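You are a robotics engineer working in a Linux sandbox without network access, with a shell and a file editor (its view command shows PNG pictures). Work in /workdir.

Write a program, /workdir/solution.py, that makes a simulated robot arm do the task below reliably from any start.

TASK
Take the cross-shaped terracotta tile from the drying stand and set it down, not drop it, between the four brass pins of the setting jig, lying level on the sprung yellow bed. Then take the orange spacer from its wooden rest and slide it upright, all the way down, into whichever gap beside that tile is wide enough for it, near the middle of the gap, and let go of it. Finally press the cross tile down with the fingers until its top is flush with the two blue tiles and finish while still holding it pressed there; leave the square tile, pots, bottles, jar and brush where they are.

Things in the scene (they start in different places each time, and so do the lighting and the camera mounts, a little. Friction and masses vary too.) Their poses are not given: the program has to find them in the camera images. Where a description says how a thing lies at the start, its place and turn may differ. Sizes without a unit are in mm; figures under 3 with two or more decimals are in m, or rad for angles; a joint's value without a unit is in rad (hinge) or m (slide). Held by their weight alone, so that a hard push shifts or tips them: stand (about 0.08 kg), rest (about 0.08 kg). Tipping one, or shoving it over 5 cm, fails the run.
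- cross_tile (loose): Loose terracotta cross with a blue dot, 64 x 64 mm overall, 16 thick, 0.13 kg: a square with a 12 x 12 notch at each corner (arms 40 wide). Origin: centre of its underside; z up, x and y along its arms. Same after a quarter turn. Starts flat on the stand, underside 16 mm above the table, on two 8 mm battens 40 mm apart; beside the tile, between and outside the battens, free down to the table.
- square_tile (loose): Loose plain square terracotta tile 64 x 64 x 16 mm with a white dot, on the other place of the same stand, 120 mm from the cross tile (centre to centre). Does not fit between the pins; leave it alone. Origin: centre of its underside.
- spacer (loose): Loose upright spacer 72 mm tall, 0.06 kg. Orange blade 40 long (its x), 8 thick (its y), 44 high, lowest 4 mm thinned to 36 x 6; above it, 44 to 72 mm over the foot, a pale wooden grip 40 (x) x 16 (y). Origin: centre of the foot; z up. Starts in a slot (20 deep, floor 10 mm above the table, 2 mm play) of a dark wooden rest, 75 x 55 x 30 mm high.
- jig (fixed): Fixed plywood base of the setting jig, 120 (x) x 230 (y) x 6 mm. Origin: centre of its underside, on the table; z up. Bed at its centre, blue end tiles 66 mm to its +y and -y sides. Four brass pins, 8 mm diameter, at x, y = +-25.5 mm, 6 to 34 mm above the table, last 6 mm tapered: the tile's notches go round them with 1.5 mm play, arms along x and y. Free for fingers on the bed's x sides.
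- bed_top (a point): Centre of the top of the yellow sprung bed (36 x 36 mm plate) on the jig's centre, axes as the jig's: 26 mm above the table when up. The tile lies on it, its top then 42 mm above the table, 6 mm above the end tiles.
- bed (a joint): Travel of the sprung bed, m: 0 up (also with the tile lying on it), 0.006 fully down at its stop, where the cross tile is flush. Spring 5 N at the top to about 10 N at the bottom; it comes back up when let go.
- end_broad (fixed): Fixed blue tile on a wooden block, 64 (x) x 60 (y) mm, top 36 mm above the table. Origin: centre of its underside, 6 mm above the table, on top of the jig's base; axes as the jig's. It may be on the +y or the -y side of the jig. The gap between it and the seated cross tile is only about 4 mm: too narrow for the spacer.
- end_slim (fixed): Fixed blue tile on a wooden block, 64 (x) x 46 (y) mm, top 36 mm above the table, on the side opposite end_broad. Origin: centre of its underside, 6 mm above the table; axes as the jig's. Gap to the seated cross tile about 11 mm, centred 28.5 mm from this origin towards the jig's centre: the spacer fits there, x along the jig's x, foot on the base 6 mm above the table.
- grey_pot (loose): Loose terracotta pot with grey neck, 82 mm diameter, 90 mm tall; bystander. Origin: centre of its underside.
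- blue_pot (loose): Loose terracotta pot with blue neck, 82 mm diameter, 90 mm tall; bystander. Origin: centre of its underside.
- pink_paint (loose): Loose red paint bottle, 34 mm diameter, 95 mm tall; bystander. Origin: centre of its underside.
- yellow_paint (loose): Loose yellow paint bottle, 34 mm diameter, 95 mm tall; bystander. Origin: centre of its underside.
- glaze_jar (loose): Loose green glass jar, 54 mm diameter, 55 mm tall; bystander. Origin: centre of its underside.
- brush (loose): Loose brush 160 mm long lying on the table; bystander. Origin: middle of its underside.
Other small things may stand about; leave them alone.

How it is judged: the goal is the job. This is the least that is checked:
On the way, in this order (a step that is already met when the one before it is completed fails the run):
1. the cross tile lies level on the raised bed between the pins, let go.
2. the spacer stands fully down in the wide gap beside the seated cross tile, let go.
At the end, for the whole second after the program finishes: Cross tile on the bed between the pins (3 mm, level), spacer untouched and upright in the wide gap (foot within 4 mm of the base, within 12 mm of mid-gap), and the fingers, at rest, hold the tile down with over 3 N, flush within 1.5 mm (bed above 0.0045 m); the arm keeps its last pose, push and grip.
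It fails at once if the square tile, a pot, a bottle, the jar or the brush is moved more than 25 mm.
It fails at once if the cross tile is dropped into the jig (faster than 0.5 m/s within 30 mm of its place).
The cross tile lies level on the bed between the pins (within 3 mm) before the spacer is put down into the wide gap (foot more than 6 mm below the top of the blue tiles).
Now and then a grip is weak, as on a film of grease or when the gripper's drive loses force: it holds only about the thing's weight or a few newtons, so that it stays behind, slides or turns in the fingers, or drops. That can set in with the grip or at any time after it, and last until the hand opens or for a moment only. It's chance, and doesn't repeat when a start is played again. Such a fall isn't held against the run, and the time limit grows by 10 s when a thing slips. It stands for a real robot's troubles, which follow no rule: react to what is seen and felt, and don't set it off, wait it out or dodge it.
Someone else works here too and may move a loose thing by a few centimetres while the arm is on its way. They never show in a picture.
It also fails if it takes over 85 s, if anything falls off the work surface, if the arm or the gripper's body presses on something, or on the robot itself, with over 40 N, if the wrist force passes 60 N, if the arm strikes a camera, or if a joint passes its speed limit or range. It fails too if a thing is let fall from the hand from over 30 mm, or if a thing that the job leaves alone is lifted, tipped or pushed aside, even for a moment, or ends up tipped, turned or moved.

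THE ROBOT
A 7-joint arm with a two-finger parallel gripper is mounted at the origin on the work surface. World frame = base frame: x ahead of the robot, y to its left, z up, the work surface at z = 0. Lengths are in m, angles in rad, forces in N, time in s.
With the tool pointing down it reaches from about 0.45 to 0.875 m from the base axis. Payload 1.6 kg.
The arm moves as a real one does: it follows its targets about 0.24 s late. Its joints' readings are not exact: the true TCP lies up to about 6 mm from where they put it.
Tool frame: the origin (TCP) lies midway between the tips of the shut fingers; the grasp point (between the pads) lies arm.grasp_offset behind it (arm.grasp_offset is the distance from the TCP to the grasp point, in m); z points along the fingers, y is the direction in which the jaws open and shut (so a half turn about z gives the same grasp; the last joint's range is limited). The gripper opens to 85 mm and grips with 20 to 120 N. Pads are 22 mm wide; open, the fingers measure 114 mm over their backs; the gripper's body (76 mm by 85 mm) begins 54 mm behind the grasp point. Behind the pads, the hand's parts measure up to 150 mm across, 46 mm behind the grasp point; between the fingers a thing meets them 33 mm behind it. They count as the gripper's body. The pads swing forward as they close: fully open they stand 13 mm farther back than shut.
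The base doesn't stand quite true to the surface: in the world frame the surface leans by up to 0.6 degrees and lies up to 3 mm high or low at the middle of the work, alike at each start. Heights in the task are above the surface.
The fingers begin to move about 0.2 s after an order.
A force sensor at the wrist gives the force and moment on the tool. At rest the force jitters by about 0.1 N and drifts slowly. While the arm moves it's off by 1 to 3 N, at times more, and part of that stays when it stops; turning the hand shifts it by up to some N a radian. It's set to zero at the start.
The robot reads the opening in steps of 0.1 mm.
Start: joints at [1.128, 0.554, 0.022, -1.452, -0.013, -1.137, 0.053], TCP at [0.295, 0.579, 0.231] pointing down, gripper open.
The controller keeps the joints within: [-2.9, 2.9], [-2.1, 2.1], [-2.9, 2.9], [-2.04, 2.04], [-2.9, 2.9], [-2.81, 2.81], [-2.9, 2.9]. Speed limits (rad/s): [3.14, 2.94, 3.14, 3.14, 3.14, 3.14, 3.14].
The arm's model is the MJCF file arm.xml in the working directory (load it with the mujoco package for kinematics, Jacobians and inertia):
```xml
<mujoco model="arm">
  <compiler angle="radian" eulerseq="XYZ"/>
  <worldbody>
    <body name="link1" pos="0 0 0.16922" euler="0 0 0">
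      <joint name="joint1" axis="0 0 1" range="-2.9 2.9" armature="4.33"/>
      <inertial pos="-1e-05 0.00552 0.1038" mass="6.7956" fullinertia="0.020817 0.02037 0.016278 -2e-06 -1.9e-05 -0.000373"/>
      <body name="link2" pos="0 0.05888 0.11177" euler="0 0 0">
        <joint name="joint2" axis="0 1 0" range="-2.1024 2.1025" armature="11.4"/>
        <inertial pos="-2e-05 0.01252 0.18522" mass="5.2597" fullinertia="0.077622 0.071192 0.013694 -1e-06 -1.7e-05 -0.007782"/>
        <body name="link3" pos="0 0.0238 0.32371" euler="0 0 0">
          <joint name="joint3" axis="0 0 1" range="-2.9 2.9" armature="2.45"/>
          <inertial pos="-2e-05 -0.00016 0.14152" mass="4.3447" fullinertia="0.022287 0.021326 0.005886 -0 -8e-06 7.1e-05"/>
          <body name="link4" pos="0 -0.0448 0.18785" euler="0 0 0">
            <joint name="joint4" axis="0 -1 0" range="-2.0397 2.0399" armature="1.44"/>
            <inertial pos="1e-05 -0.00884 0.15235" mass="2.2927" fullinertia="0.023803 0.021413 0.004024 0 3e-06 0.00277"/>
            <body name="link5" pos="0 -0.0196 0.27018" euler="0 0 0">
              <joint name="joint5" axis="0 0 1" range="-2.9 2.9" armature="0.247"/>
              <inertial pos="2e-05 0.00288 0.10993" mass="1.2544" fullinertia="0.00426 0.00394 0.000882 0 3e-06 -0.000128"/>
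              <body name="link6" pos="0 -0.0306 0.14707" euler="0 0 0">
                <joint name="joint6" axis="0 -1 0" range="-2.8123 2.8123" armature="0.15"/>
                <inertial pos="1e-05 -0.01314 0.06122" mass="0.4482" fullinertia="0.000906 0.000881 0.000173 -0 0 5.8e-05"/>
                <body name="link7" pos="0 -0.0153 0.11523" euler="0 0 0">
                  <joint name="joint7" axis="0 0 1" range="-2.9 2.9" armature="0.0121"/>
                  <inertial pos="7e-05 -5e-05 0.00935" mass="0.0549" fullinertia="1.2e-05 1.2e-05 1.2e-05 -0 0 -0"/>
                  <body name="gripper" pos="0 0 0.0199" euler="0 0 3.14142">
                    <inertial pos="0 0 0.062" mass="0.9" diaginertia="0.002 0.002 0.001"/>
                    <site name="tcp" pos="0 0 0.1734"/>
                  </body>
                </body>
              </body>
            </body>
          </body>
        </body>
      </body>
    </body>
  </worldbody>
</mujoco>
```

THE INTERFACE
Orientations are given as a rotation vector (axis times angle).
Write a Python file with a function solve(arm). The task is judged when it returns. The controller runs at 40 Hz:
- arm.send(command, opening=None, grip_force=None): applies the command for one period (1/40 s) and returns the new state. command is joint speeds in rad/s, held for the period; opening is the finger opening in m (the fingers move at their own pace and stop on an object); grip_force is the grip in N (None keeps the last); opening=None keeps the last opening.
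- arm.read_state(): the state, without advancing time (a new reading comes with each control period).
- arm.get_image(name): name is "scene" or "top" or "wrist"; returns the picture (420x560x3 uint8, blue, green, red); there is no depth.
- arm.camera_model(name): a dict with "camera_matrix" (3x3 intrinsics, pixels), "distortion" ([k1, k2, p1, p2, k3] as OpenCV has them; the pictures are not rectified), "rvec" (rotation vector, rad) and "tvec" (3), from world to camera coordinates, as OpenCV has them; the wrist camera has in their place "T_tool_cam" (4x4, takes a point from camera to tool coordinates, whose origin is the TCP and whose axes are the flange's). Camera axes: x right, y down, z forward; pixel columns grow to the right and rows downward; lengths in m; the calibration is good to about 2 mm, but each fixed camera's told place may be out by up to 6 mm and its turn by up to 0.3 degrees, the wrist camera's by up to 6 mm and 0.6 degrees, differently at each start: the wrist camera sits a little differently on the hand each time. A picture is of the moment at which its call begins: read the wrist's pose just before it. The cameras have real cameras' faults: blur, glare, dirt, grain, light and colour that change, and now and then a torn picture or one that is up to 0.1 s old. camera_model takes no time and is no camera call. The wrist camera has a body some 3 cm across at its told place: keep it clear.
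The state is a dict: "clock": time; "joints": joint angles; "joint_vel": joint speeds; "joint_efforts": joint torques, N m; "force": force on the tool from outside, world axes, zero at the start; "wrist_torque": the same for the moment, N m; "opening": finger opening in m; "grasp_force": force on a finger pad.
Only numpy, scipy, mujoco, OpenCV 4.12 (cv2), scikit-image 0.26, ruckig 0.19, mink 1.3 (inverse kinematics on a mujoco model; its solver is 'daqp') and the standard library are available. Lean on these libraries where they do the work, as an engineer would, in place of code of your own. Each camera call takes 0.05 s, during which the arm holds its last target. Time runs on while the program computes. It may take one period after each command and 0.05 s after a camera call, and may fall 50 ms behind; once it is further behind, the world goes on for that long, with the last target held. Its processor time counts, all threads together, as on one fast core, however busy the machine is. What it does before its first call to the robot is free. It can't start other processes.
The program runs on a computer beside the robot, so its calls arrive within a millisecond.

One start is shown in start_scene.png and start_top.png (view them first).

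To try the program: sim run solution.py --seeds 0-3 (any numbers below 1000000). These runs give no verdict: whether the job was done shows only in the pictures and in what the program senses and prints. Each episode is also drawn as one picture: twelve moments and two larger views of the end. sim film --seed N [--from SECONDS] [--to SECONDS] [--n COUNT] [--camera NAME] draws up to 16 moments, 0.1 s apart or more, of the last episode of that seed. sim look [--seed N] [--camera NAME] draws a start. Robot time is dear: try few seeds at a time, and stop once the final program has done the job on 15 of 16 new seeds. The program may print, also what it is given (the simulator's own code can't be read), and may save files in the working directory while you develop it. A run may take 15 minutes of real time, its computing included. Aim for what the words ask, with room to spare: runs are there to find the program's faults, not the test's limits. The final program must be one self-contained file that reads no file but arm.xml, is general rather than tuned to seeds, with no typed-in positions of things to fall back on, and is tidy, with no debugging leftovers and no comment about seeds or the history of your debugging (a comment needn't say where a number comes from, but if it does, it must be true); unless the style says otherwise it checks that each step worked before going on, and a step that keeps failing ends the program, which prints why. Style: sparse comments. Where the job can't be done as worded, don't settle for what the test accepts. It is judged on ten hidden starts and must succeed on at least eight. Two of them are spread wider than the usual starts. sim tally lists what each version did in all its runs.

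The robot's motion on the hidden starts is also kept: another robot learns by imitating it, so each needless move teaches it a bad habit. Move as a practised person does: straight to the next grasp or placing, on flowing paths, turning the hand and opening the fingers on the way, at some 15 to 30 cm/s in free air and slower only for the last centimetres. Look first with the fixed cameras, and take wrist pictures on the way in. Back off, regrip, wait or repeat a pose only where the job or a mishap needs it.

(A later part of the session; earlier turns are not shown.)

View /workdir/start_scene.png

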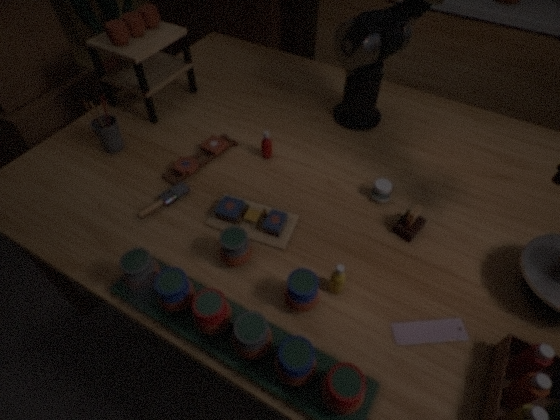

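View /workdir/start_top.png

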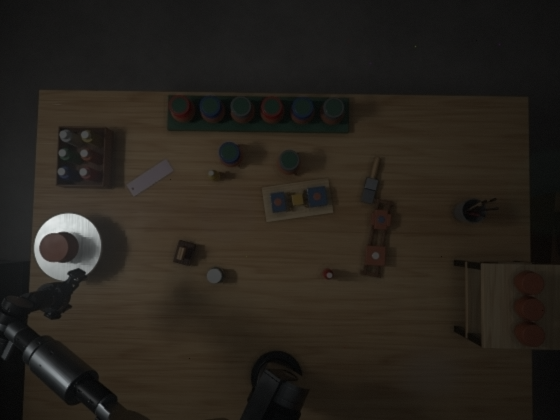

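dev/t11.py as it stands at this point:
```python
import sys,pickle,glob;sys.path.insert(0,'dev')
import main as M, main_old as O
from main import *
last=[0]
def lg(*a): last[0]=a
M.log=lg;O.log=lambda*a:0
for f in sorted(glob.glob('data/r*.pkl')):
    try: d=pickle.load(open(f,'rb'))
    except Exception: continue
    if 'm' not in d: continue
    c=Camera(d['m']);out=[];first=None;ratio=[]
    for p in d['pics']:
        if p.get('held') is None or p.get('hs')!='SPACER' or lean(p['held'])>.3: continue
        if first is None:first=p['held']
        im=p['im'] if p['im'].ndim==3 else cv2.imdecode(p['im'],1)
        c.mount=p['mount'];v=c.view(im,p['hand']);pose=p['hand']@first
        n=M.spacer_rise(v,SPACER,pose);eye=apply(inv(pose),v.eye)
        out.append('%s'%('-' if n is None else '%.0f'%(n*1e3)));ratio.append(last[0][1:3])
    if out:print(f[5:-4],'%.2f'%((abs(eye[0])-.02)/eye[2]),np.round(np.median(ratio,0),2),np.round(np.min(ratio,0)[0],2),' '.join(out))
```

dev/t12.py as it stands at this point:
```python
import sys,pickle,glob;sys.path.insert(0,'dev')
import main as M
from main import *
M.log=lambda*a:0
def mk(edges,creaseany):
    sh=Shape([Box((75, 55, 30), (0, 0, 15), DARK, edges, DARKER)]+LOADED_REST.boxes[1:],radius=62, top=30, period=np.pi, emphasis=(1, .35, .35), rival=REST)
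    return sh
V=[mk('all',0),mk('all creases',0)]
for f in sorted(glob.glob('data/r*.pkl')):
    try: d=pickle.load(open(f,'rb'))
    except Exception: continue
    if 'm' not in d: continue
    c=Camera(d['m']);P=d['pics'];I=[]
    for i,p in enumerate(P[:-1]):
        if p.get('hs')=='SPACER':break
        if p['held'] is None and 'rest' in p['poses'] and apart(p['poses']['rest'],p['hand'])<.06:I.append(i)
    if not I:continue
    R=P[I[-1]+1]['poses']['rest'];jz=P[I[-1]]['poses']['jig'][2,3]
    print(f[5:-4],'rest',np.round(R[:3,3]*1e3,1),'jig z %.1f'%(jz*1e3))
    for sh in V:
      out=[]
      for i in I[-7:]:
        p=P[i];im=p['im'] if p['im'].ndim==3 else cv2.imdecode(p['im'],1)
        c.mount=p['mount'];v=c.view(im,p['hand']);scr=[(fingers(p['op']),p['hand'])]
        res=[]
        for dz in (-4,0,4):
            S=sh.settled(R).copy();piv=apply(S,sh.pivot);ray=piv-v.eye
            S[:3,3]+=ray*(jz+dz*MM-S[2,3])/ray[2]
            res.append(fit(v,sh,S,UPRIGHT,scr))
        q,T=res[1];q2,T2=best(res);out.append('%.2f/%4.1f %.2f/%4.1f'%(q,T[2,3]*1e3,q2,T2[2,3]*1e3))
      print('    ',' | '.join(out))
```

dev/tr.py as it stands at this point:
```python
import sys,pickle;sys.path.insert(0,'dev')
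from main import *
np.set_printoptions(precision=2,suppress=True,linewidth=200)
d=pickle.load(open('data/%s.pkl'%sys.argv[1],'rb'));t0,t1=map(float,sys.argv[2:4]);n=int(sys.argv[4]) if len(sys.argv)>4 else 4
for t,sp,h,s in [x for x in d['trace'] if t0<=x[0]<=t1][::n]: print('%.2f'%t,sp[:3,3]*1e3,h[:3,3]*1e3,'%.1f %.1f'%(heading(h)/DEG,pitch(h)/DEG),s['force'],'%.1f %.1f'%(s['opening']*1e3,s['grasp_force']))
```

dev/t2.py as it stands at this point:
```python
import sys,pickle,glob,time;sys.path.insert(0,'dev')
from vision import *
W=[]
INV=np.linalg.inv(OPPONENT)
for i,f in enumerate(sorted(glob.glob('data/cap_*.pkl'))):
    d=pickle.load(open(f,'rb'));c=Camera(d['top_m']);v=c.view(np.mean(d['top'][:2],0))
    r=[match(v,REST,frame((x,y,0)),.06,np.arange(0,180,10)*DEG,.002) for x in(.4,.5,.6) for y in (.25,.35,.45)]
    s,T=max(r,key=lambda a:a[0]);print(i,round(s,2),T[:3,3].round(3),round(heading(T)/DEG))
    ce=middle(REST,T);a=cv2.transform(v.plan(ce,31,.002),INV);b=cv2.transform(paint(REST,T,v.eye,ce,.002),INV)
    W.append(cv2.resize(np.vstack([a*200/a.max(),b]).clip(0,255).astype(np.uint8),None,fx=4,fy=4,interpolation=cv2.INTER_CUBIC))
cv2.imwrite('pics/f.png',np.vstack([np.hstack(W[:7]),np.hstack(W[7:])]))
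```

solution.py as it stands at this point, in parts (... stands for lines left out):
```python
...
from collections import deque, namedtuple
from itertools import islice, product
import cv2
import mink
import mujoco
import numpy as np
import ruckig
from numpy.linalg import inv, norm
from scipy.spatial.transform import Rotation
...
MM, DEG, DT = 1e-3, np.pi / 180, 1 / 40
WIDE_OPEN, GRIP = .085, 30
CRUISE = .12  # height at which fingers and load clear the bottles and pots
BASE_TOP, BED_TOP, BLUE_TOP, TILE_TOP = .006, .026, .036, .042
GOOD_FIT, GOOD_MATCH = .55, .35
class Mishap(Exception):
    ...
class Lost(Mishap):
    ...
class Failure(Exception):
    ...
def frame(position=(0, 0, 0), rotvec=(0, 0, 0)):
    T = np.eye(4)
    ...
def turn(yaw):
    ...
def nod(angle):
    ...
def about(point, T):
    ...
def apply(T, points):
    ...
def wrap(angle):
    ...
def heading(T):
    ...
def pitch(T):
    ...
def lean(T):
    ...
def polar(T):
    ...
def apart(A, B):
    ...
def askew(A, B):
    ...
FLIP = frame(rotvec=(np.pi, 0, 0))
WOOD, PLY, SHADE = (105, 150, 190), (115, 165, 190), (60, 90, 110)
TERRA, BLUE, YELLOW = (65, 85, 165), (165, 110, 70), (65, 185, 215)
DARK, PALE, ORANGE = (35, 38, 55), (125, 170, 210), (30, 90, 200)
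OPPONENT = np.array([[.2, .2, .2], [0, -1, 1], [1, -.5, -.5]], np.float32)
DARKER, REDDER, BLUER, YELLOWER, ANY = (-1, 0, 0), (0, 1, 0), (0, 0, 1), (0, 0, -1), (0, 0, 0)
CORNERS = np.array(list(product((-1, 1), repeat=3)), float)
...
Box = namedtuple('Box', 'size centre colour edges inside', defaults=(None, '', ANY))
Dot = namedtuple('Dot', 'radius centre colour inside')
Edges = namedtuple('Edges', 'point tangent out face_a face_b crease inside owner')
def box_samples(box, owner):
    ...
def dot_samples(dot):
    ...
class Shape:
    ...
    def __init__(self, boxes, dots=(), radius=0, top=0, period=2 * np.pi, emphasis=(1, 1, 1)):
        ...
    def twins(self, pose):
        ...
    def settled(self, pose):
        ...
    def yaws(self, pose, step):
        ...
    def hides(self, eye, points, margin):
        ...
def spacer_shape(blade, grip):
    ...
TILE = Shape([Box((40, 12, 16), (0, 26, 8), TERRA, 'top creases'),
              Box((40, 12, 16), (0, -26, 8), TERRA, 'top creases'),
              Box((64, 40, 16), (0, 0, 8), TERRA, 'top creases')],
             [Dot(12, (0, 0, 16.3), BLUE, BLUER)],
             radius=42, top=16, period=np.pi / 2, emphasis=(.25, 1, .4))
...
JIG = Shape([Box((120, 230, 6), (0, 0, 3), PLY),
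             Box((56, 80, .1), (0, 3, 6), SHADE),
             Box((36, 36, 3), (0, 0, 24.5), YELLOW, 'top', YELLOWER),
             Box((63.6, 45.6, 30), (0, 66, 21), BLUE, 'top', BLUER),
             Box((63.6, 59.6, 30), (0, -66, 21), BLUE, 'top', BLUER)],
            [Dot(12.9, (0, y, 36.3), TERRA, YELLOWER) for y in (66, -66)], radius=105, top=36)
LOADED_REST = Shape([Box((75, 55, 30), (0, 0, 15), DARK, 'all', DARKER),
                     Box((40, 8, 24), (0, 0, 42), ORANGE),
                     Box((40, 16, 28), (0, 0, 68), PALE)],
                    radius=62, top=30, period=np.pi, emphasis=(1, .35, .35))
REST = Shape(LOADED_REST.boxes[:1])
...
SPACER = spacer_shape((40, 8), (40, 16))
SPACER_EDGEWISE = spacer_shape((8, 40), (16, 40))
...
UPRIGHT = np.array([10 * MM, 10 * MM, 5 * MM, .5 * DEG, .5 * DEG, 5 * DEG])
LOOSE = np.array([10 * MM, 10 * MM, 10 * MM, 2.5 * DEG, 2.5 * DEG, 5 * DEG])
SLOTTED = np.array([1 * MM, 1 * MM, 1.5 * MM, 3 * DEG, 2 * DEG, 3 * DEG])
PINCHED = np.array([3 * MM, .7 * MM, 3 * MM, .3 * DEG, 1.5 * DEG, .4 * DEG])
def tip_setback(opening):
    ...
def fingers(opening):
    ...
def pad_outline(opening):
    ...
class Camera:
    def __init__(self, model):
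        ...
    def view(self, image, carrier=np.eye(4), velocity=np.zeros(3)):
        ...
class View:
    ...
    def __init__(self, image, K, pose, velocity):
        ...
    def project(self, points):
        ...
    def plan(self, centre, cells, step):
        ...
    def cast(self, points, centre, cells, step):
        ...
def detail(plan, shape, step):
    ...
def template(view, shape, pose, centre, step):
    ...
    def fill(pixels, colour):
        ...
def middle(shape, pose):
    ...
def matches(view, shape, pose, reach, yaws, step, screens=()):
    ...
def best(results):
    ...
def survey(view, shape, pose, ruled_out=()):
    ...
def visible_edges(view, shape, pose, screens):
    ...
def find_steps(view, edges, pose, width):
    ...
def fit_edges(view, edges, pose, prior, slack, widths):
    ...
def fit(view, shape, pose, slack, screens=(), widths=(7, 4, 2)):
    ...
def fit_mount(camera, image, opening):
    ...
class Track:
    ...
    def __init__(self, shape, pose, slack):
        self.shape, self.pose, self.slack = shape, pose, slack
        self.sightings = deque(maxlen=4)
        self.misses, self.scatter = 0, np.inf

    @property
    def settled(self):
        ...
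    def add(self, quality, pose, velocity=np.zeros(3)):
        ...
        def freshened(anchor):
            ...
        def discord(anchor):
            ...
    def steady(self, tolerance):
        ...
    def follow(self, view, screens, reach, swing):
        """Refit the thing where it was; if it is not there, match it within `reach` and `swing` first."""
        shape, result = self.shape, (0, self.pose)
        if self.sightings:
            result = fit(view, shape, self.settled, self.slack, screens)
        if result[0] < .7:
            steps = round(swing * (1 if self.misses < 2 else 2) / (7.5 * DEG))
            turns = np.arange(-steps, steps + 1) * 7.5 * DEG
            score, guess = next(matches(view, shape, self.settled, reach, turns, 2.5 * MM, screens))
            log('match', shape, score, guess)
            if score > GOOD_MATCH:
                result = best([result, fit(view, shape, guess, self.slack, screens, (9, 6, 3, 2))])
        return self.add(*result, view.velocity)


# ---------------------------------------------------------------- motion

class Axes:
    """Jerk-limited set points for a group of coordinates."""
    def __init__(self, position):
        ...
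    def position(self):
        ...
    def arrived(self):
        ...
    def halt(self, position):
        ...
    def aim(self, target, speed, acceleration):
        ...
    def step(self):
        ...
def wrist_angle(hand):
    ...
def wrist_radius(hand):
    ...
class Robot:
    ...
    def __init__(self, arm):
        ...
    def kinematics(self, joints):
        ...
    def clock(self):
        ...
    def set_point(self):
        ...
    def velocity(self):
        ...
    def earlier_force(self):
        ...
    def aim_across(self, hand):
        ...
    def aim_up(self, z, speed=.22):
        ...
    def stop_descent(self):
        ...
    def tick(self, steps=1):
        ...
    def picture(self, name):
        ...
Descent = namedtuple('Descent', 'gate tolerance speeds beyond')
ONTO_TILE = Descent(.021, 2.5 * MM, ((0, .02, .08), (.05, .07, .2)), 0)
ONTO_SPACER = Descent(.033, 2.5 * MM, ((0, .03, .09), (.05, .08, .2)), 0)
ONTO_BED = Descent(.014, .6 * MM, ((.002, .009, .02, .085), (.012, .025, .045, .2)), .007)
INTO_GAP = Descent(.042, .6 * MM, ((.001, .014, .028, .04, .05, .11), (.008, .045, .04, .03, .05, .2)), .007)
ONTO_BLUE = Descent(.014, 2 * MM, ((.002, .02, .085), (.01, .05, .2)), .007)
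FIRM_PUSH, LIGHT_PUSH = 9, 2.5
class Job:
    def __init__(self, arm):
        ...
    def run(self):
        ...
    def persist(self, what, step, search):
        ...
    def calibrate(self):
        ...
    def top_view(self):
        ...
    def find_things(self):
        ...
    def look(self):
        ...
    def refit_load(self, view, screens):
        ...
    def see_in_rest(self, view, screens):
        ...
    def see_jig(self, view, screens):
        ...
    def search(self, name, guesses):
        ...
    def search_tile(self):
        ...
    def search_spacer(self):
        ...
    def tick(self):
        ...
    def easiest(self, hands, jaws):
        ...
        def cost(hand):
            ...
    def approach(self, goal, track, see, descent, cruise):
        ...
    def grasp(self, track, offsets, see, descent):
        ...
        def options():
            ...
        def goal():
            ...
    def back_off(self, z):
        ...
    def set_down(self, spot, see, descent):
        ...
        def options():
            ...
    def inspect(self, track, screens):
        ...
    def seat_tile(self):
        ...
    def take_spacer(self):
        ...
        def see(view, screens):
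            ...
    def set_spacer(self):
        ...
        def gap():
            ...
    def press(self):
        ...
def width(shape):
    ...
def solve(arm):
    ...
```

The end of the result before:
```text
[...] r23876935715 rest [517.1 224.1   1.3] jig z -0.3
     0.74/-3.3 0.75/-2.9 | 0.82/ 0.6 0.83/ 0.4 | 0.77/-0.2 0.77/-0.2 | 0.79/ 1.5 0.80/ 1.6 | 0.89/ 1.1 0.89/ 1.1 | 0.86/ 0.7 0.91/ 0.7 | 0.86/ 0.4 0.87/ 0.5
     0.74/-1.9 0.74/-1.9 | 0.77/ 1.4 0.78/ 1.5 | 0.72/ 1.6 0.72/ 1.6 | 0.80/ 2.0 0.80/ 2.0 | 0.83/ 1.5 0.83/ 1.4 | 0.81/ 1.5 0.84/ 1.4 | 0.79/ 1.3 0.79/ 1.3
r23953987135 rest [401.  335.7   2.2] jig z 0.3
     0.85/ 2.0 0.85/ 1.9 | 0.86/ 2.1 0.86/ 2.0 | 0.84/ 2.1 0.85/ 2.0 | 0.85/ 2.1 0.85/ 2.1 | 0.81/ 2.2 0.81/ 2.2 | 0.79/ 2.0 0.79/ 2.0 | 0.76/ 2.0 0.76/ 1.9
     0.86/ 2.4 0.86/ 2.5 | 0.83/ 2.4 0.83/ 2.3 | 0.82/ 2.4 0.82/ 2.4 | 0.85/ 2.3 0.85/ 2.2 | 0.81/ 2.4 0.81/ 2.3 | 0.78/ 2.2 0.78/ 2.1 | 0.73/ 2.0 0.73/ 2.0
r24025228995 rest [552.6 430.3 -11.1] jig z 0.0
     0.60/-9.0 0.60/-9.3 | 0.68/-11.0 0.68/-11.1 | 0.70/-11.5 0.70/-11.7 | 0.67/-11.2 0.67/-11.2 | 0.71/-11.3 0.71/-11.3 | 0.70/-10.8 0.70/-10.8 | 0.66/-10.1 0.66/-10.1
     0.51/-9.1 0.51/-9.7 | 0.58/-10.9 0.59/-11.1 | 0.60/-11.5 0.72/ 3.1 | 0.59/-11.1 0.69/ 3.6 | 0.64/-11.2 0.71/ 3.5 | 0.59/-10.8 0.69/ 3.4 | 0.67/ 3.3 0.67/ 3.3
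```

```bash
cd /workdir && python - <<'E'
s=open('dev/main.py').read()
def rep(a,b):
    global s
    assert s.count(a)==1,(s.count(a),a)
    s=s.replace(a,b)
rep("DARK, 'all', DARKER)]","DARK, 'all creases', DARKER)]")
rep("""        self.misses, self.scatter = 0, np.inf

    @property""","""        self.misses, self.scatter, self.level = 0, np.inf, pose[2, 3]

    @property""")
rep("""(9, 6, 3, 2))])
        return self.add(""","""(9, 6, 3, 2))])
        if FAINT_FIT < result[0] < .8:
            # A wrong edge taken for the outline misleads as to range: retry at about the known height.
            pose = shape.settled(result[1])
            ray = apply(pose, shape.pivot) - view.eye
            starts = [frame(ray * (self.level + dz * MM - pose[2, 3]) / ray[2]) @ pose for dz in (-4, 0, 4)]
            result = best([result] + [fit(view, shape, start, self.slack, screens, (3, 2, 2)) for start in starts])
        return self.add(""")
rep("""    eye, half = apply(inv(pose), view.eye), shape.halves[-1, 0]
    if abs(eye[0]) - half < .15 * eye[2]:
        return None
    rises = np.arange(-29, 53, .5) * MM
    points = np.array([(np.copysign(half, eye[0]), y * MM, 44 * MM + rise) for y in (-1.5, 0, 1.5) for rise in rises])
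""","""    rises = np.arange(-29, 53, .5) * MM
    x = np.copysign(shape.halves[-1, 0], apply(inv(pose), view.eye)[0])
    points = np.array([(x, y * MM, 44 * MM + rise) for y in (-1.5, 0, 1.5) for rise in rises])
""")
rep("""        beyond = 7 * MM if descent.seat else 0
""","")
rep("(-beyond if committed else","(-1.3 * descent.seat if committed else")
rep("(.012, .025, .045, .2)), .004)","(.012, .025, .045, .2)), .005)")
a=s.index("        rises = [spacer_rise(self.look()[0]"); b=s.index("    def press")
s=s[:a]+'''        log('inspect', inv(jig.settled) @ pose, felt)
        if not felt:
            rises = [spacer_rise(self.look()[0], shape, gap()) for _ in range(2)]
            if not any(rise is not None and abs(rise) < 5.5 * MM for rise in rises):
                raise Lost('the spacer was neither felt nor seen to be down')

'''+s[b:]
open('dev/main.py','w').write(s)
E
cat > dev/t13.py <<'E'
import sys,pickle,glob,time;sys.path.insert(0,'dev')
import main as M
from main import *
L=[];M.log=lambda*a:L.append(a)
for f in sorted(glob.glob('data/r*.pkl')):
    try: d=pickle.load(open(f,'rb'))
    except Exception: continue
    if 'm' not in d: continue
    c=Camera(d['m']);P=d['pics'];I=[]
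    for i,p in enumerate(P[:-1]):
        if p.get('hs')=='SPACER':break
        if p['held'] is None and 'rest' in p['poses'] and apart(p['poses']['rest'],p['hand'])<.11:I.append(i)
    if not I:continue
    tr=Track(LOADED_REST,P[I[0]]['poses']['rest'],UPRIGHT);out=[];t0=time.process_time()
    for i in I:
        p=P[i];im=p['im'] if p['im'].ndim==3 else cv2.imdecode(p['im'],1)
        c.mount=p['mount'];v=c.view(im,p['hand'],(p['hand']-P[i-1]['hand'])[:3,3]/(p['t']-P[i-1]['t']));tr.follow(v,[(fingers(p['op']),p['hand'])],.06,22.5*DEG)
        out.append('%.2f/%4.1f'%(L[-1][2],L[-1][3][2,3]*1e3))
    print(f[5:-4],'z %.1f'%(tr.pose[2,3]*1e3),'%.0fms'%((time.process_time()-t0)/len(I)*1e3),' '.join(out))
E
python dev/t13.py
```

```text
r22001079996 z 2.2 29ms 0.52/-9.7 0.68/ 1.1 0.78/ 2.3 0.77/ 2.3 0.82/ 2.4 0.79/ 2.2 0.77/ 2.3 0.73/ 2.1
r22015335063 z 3.1 29ms 0.48/ 1.2 0.65/ 2.7 0.76/ 2.9 0.75/-0.9 0.78/ 3.1 0.78/ 3.3
r22161586151 z 3.2 22ms 0.55/ 2.4 0.93/-0.2 0.78/-3.4 0.84/ 0.5 0.87/ 2.7 0.83/ 3.0 0.87/ 3.1 0.88/ 3.3 0.87/ 3.4
r22166912421 z 2.8 28ms 0.55/ 0.9 0.79/-4.4 0.72/ 2.8 0.75/ 2.8 0.79/ 2.8 0.78/ 2.5
r22169036746 z 3.5 16ms 0.76/ 7.9 0.82/ 5.2 0.89/ 3.0 0.82/ 3.5 0.81/ 3.3
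r22169119508 z 3.0 25ms 0.14/ 1.0 0.60/ 2.0 0.76/ 2.6 0.78/ 3.1 0.71/ 1.5 0.78/ 3.1
r22220056188 z 3.3 30ms 0.46/-0.7 0.75/-2.0 0.77/ 3.0 0.79/ 3.4 0.80/ 3.3 0.76/ 3.1
r22223178523 z 2.0 20ms 0.37/-1.4 0.74/-4.1 0.95/ 0.9 0.97/ 1.7 0.96/ 2.0 0.91/-0.5 0.90/ 2.3
r22227598692 z 2.5 49ms 0.00/ 0.0 0.00/ 0.0 0.61/ 2.2 0.62/ 1.9 0.66/ 2.9 0.67/ 3.0 0.67/ 2.3 0.68/ 2.7 0.67/ 2.6 0.67/ 2.4 0.65/ 2.5
r22228274210 z 4.0 32ms 0.37/13.0 0.89/ 2.0 0.82/ 3.7 0.69/ 5.7 0.80/ 4.1 0.79/ 4.0 0.78/ 4.0 0.81/ 4.0 0.78/ 3.7
r22640487624 z 3.2 35ms 0.43/ 1.5 0.81/-3.4 0.73/ 3.0 0.79/ 3.2 0.82/ 3.6 0.80/ 3.2 0.79/ 2.9 0.77/ 2.9 0.83/ 0.6
r22642571562 z 2.8 28ms 0.76/ 3.6 0.77/ 0.0 0.93/ 2.5 0.69/-0.5 0.75/ 2.6 0.79/ 2.7 0.76/ 2.8 0.77/ 2.7 0.71/ 0.1
r22647109761 z 2.6 50ms 0.00/ 0.0 0.00/ 0.0 0.33/-3.3 0.63/ 1.9 0.71/ 2.9 0.68/ 3.0 0.67/ 2.6 0.68/ 2.5 0.66/ 2.4 0.66/ 2.6 0.64/ 2.6 0.61/ 2.5
r22655279046 z 2.1 18ms 0.66/ 1.6 0.71/ 2.4 0.88/ 1.2 0.88/ 1.9 0.88/ 2.0 0.86/ 2.1 0.85/ 2.1 0.84/ 2.0 0.83/ 2.0 0.82/ 2.0
r22892046495 z 1.6 26ms 0.65/ 4.1 0.61/ 4.2 0.76/-3.2 0.93/ 1.7 0.81/ 2.0 0.77/ 1.7 0.79/-0.1 0.77/ 1.5 0.72/ 1.6
r22898545640 z 2.4 28ms 0.47/-4.0 0.74/-15.1 0.79/ 0.8 0.79/ 2.5 0.85/ 2.3 0.83/ 2.3 0.78/-1.4 0.77/ 2.3 0.82/ 2.4 0.80/-2.5 0.81/ 2.1
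r22899705209 z 2.1 17ms 0.79/-3.4 0.75/-2.3 0.97/ 1.9 0.95/ 1.9 0.92/ 2.2 0.95/ 2.1 0.95/ 1.2 0.92/ 2.1 0.93/ 2.0
r22922949997 z 2.1 34ms 0.65/-10.3 0.59/ 0.8 0.87/ 0.7 0.74/-5.7 0.69/ 2.7 0.71/ 2.2 0.71/ 2.1 0.70/ 1.9 0.68/ 1.9
r22960351264 z 3.7 23ms 0.74/-1.7 0.67/ 2.3 0.76/ 3.3 0.88/ 4.0 0.88/ 3.7 0.87/ 3.7 0.83/ 3.6 0.85/ 0.8
r22967603971 z 2.7 26ms 0.71/ 1.3 0.86/-3.2 0.79/ 2.3 0.80/ 2.6 0.80/-0.4 0.79/ 2.7 0.79/ 2.7 0.81/ 2.7 0.81/ 2.6 0.81/ 2.5
r22979742882 z 2.7 47ms 0.50/ 9.1 0.54/10.5 0.61/ 1.7 0.67/ 2.6 0.73/ 2.6 0.71/ 2.7 0.69/ 2.7 0.72/ 2.5 0.67/ 2.5
r22991019772 z 3.3 38ms 0.29/-5.5 0.44/-4.9 0.64/ 0.7 0.73/ 3.2 0.70/ 2.7 0.71/ 3.3 0.67/ 3.3 0.73/ 3.3 0.68/ 3.3 0.66/ 3.2
r23143118869 z 3.2 19ms 0.62/ 0.3 0.74/ 2.5 0.77/ 1.3 0.83/ 2.9 0.86/ 3.2 0.83/ 2.4 0.86/ 3.1 0.84/ 3.2 0.80/ 3.1
r23392286913 z 1.8 30ms 0.62/ 3.2 0.72/-7.9 0.77/-6.6 0.74/ 0.9 0.78/ 0.0 0.80/ 1.6 0.83/ 1.8 0.83/ 1.7 0.80/ 1.8 0.81/ 1.4
r23417873837 z 3.2 26ms 0.61/ 2.6 0.65/-4.4 0.78/ 2.0 0.81/ 3.0 0.87/ 3.2 0.87/ 3.3 0.84/ 3.2 0.85/ 3.1 0.82/ 3.2
r23551131665 z 2.0 38ms 0.62/ 5.7 0.78/-5.6 0.76/ 3.7 0.72/-0.1 0.77/ 0.7 0.78/ 1.9 0.77/ 2.1 0.81/ 1.6 0.88/-2.3 0.78/-3.1
r23841067168 z 3.2 22ms 0.56/ 2.0 0.74/ 2.7 0.78/ 1.4 0.81/ 2.9 0.86/ 3.1 0.86/ 2.4 0.86/ 3.1 0.82/ 3.0 0.81/ 3.2
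r23876935715 z 2.0 30ms 0.66/ 3.7 0.77/-7.3 0.74/-5.4 0.74/-7.7 0.78/ 1.3 0.71/ 1.6 0.81/ 2.0 0.81/ 1.5 0.81/ 1.6 0.79/ 1.3
r23953987135 z 2.3 28ms 0.48/ 0.6 0.86/ 2.2 0.83/ 2.5 0.86/ 2.5 0.83/ 2.4 0.82/ 2.4 0.84/ 2.3 0.81/ 2.4 0.78/ 2.1 0.73/ 2.0
r24025228995 z 3.5 40ms 0.49/-0.0 0.66/-3.5 0.60/ 1.7 0.71/ 3.4 0.71/ 3.2 0.72/ 3.1 0.71/ 3.7 0.73/ 3.5 0.72/ 3.4 0.69/ 3.3
```

```bash
cd /workdir && sed -i 's/(.012, .025, .045, .2)), .005)/(.012, .025, .045, .2)), .004)/' dev/main.py && cat dev/main.py dev/hooks.py > dev/run.py; sim run dev/run.py --seeds 22,24-30 2>&1 | cut -c1-150
```

```text
seed 22: ran (25.47 s, 0.34 s of it while the program computed)
  peaks (forces smoothed over 0.04 s; joint_speed as a share of its limit): {'wrist_N': 23.11, 'joint_speed': 0.36}
  printed:
    done: the tile is held flush
    r24226130016
     10.69 touch 0.080 [-0.48 -0.33  4.45]
     11.14 inspect [  0.19   1.    25.18  -0.51   0.58 -89.5 ]
     20.92 touch 0.465 [-0.14  0.38 12.37]
     21.17 inspect [  -0.18   37.32    6.37   -0.01   -0.07 -179.98] True
     23.37 touch 0.410 3.663
     24.12 pressing 21.159 6.064
seed 24: ran (21.76 s, 0.38 s of it while the program computed)
  peaks (forces smoothed over 0.04 s; joint_speed as a share of its limit): {'wrist_N': 27.47, 'joint_speed': 0.58}
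  printed:
    done: the tile is held flush
    r24217374729
      9.37 touch 0.636 [-0.56 -0.17  2.81]
      9.82 inspect [-0.05 -0.01 26.27 -0.12 -0.78 89.81]
     17.24 touch 1.359 [-0.35  0.41  5.17]
     17.49 inspect [ 0.05 37.4   7.15  0.01 -0.04  0.03] True
     19.64 touch 1.041 3.868
     20.39 pressing 26.092 6.135
seed 25: ran (22.77 s, 0.34 s of it while the program computed)
  peaks (forces smoothed over 0.04 s; joint_speed as a share of its limit): {'wrist_N': 17.64, 'joint_speed': 0.58}
  printed:
    done: the tile is held flush
    r24227341973
      9.76 touch 0.899 [-0.54 -0.08  2.53]
     10.21 inspect [ 0.   -0.6  26.17 -0.35 -0.1  89.93]
     18.26 touch 1.605 [-1.13  0.77  6.56]
     18.51 inspect [ 0.05 37.21  7.42  0.   -0.05  0.04] True
     20.68 touch 0.880 3.647
     21.41 pressing 15.852 5.894
seed 26: ran (23.87 s, 0.37 s of it while the program computed)
  peaks (forces smoothed over 0.04 s; joint_speed as a share of its limit): {'wrist_N': 21.14, 'joint_speed': 0.49}
  printed:
    done: the tile is held flush
    r24229831513
     10.56 touch 0.689 [-1.2   1.44  4.11]
     11.03 inspect [ -0.03   0.6   26.1   -0.07   0.3  -90.34]
     19.26 touch 0.337 [-1.76  0.1   9.83]
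     19.51 inspect [  -0.05   38.      6.23   -0.     -0.05 -179.98] True
     21.78 touch -0.436 3.349
     22.51 pressing 19.729 5.990
seed 27: ran (23.37 s, 0.45 s of it while the program computed)
  peaks (forces smoothed over 0.04 s; joint_speed as a share of its limit): {'wrist_N': 17.29, 'joint_speed': 0.53}
  printed:
    done: the tile is held flush
    r24287897744
     10.40 touch 0.201 [-0.71  0.61  5.14]
     10.85 inspect [ 0.15  0.13 26.32 -0.53 -1.   89.76]
     18.82 touch 1.234 [-0.32  0.28  6.64]
     19.07 inspect [ 0.15 37.71  7.13  0.01 -0.06  0.06] True
     21.30 touch 0.238 3.650
     22.02 pressing 16.581 5.966
seed 28: ran (22.53 s, 0.38 s of it while the program computed)
  peaks (forces smoothed over 0.04 s; joint_speed as a share of its limit): {'wrist_N': 13.8, 'joint_speed': 0.54}
  printed:
    done: the tile is held flush
    r24290488088
      9.80 touch 0.945 [-1.02  0.06  4.25]
     10.25 inspect [ 0.19  0.16 26.67  0.21 -1.15 90.13]
     17.98 touch 0.879 [-0.55  0.13  6.26]
     18.23 inspect [ 0.   38.17  6.79  0.02 -0.06  0.06] True
     20.45 touch 0.289 2.989
     21.18 pressing 13.350 6.032
seed 29: ran (25.47 s, 0.4 s of it while the program computed)
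  peaks (forces smoothed over 0.04 s; joint_speed as a share of its limit): {'wrist_N': 20.09, 'joint_speed': 0.44}
  printed:
    done: the tile is held flush
    r24297862344
     10.94 touch -0.218 [-0.64  0.19  4.47]
     11.39 inspect [ 0.08  1.27 26.24 -0.31 -0.02 90.1 ]
     20.94 touch 0.228 [-0.31  0.25  8.41]
     21.19 inspect [ 0.18 37.94  6.12  0.   -0.07 -0.02] True
     23.39 touch 0.557 4.092
     24.12 pressing 19.483 6.010
seed 30: ran (25.06 s, 0.33 s of it while the program computed)
  peaks (forces smoothed over 0.04 s; joint_speed as a share of its limit): {'wrist_N': 15.01, 'joint_speed': 0.33}
  printed:
    done: the tile is held flush
    r24290691954
     10.10 touch 0.540 [-1.32  0.61  3.92]
     10.55 inspect [  0.16   1.14  25.91   0.07   0.25 -90.34]
     20.50 touch 0.634 [-0.24  0.09  6.09]
     20.75 inspect [ -0.11  38.19   6.5   -0.    -0.06 179.96] True
     22.98 touch 0.255 2.913
     23.70 pressing 14.749 6.070
seed 22 drawn, picture: /workdir/pics/film_56_22.png
seed 24 drawn, picture: /workdir/pics/film_56_24.png
seed 25 drawn, picture: /workdir/pics/film_56_25.png
seed 26 drawn, picture: /workdir/pics/film_56_26.png
seed 27 drawn, picture: /workdir/pics/film_56_27.png
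seed 28 drawn, picture: /workdir/pics/film_56_28.png
seed 29 drawn, picture: /workdir/pics/film_56_29.png
seed 30 drawn, picture: /workdir/pics/film_56_30.png
8 run
```

View /workdir/pics/film_56_28.png

```bash
cd /workdir && cat > dev/pl.py <<'E'
import sys,pickle,numpy as np,cv2
rows=[]
for n in sys.argv[1:]:
    T=pickle.load(open('data/%s.pkl'%n,'rb'))['trace']
    t=np.array([x[0] for x in T]);p=np.array([x[2][:3,3] for x in T]);yaw=np.unwrap([np.arctan2(-x[2][0,1],x[2][1,1]) for x in T]);op=np.array([x[3]['opening'] for x in T]);f=np.array([x[3]['force'][2] for x in T])
    tt=np.arange(t[0],t[-1],.05);P=np.array([np.interp(tt,t,p[:,k]) for k in range(3)]).T;v=np.linalg.norm(np.gradient(P,.05,axis=0),axis=1)
    im=np.full((330,1600,3),255,np.uint8)
    def pl(a,b,s,c,o=320): cv2.polylines(im,[np.c_[a*60,o-b*s].astype(np.int32)],False,c,1,cv2.LINE_AA)
    for s in range(27): cv2.line(im,(s*60,0),(s*60,330),(230,230,230));cv2.putText(im,str(s),(s*60,12),0,.4,(0,0,0))
    for y in (120,220,320): cv2.line(im,(0,y),(1600,y),(200,200,200))
    pl(tt,v,1000,(0,0,255));pl(t,p[:,2],1000,(255,0,0));pl(t,yaw-yaw.mean(),50,(0,160,0),160);pl(t,op,1000,(0,0,0));pl(t,f,5,(200,0,200))
    rows.append(im)
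cv2.imwrite('pics/f.png',np.vstack(rows))
E
python dev/pl.py r24290488088 r24297862344 r24226130016
```

View /workdir/pics/f.png

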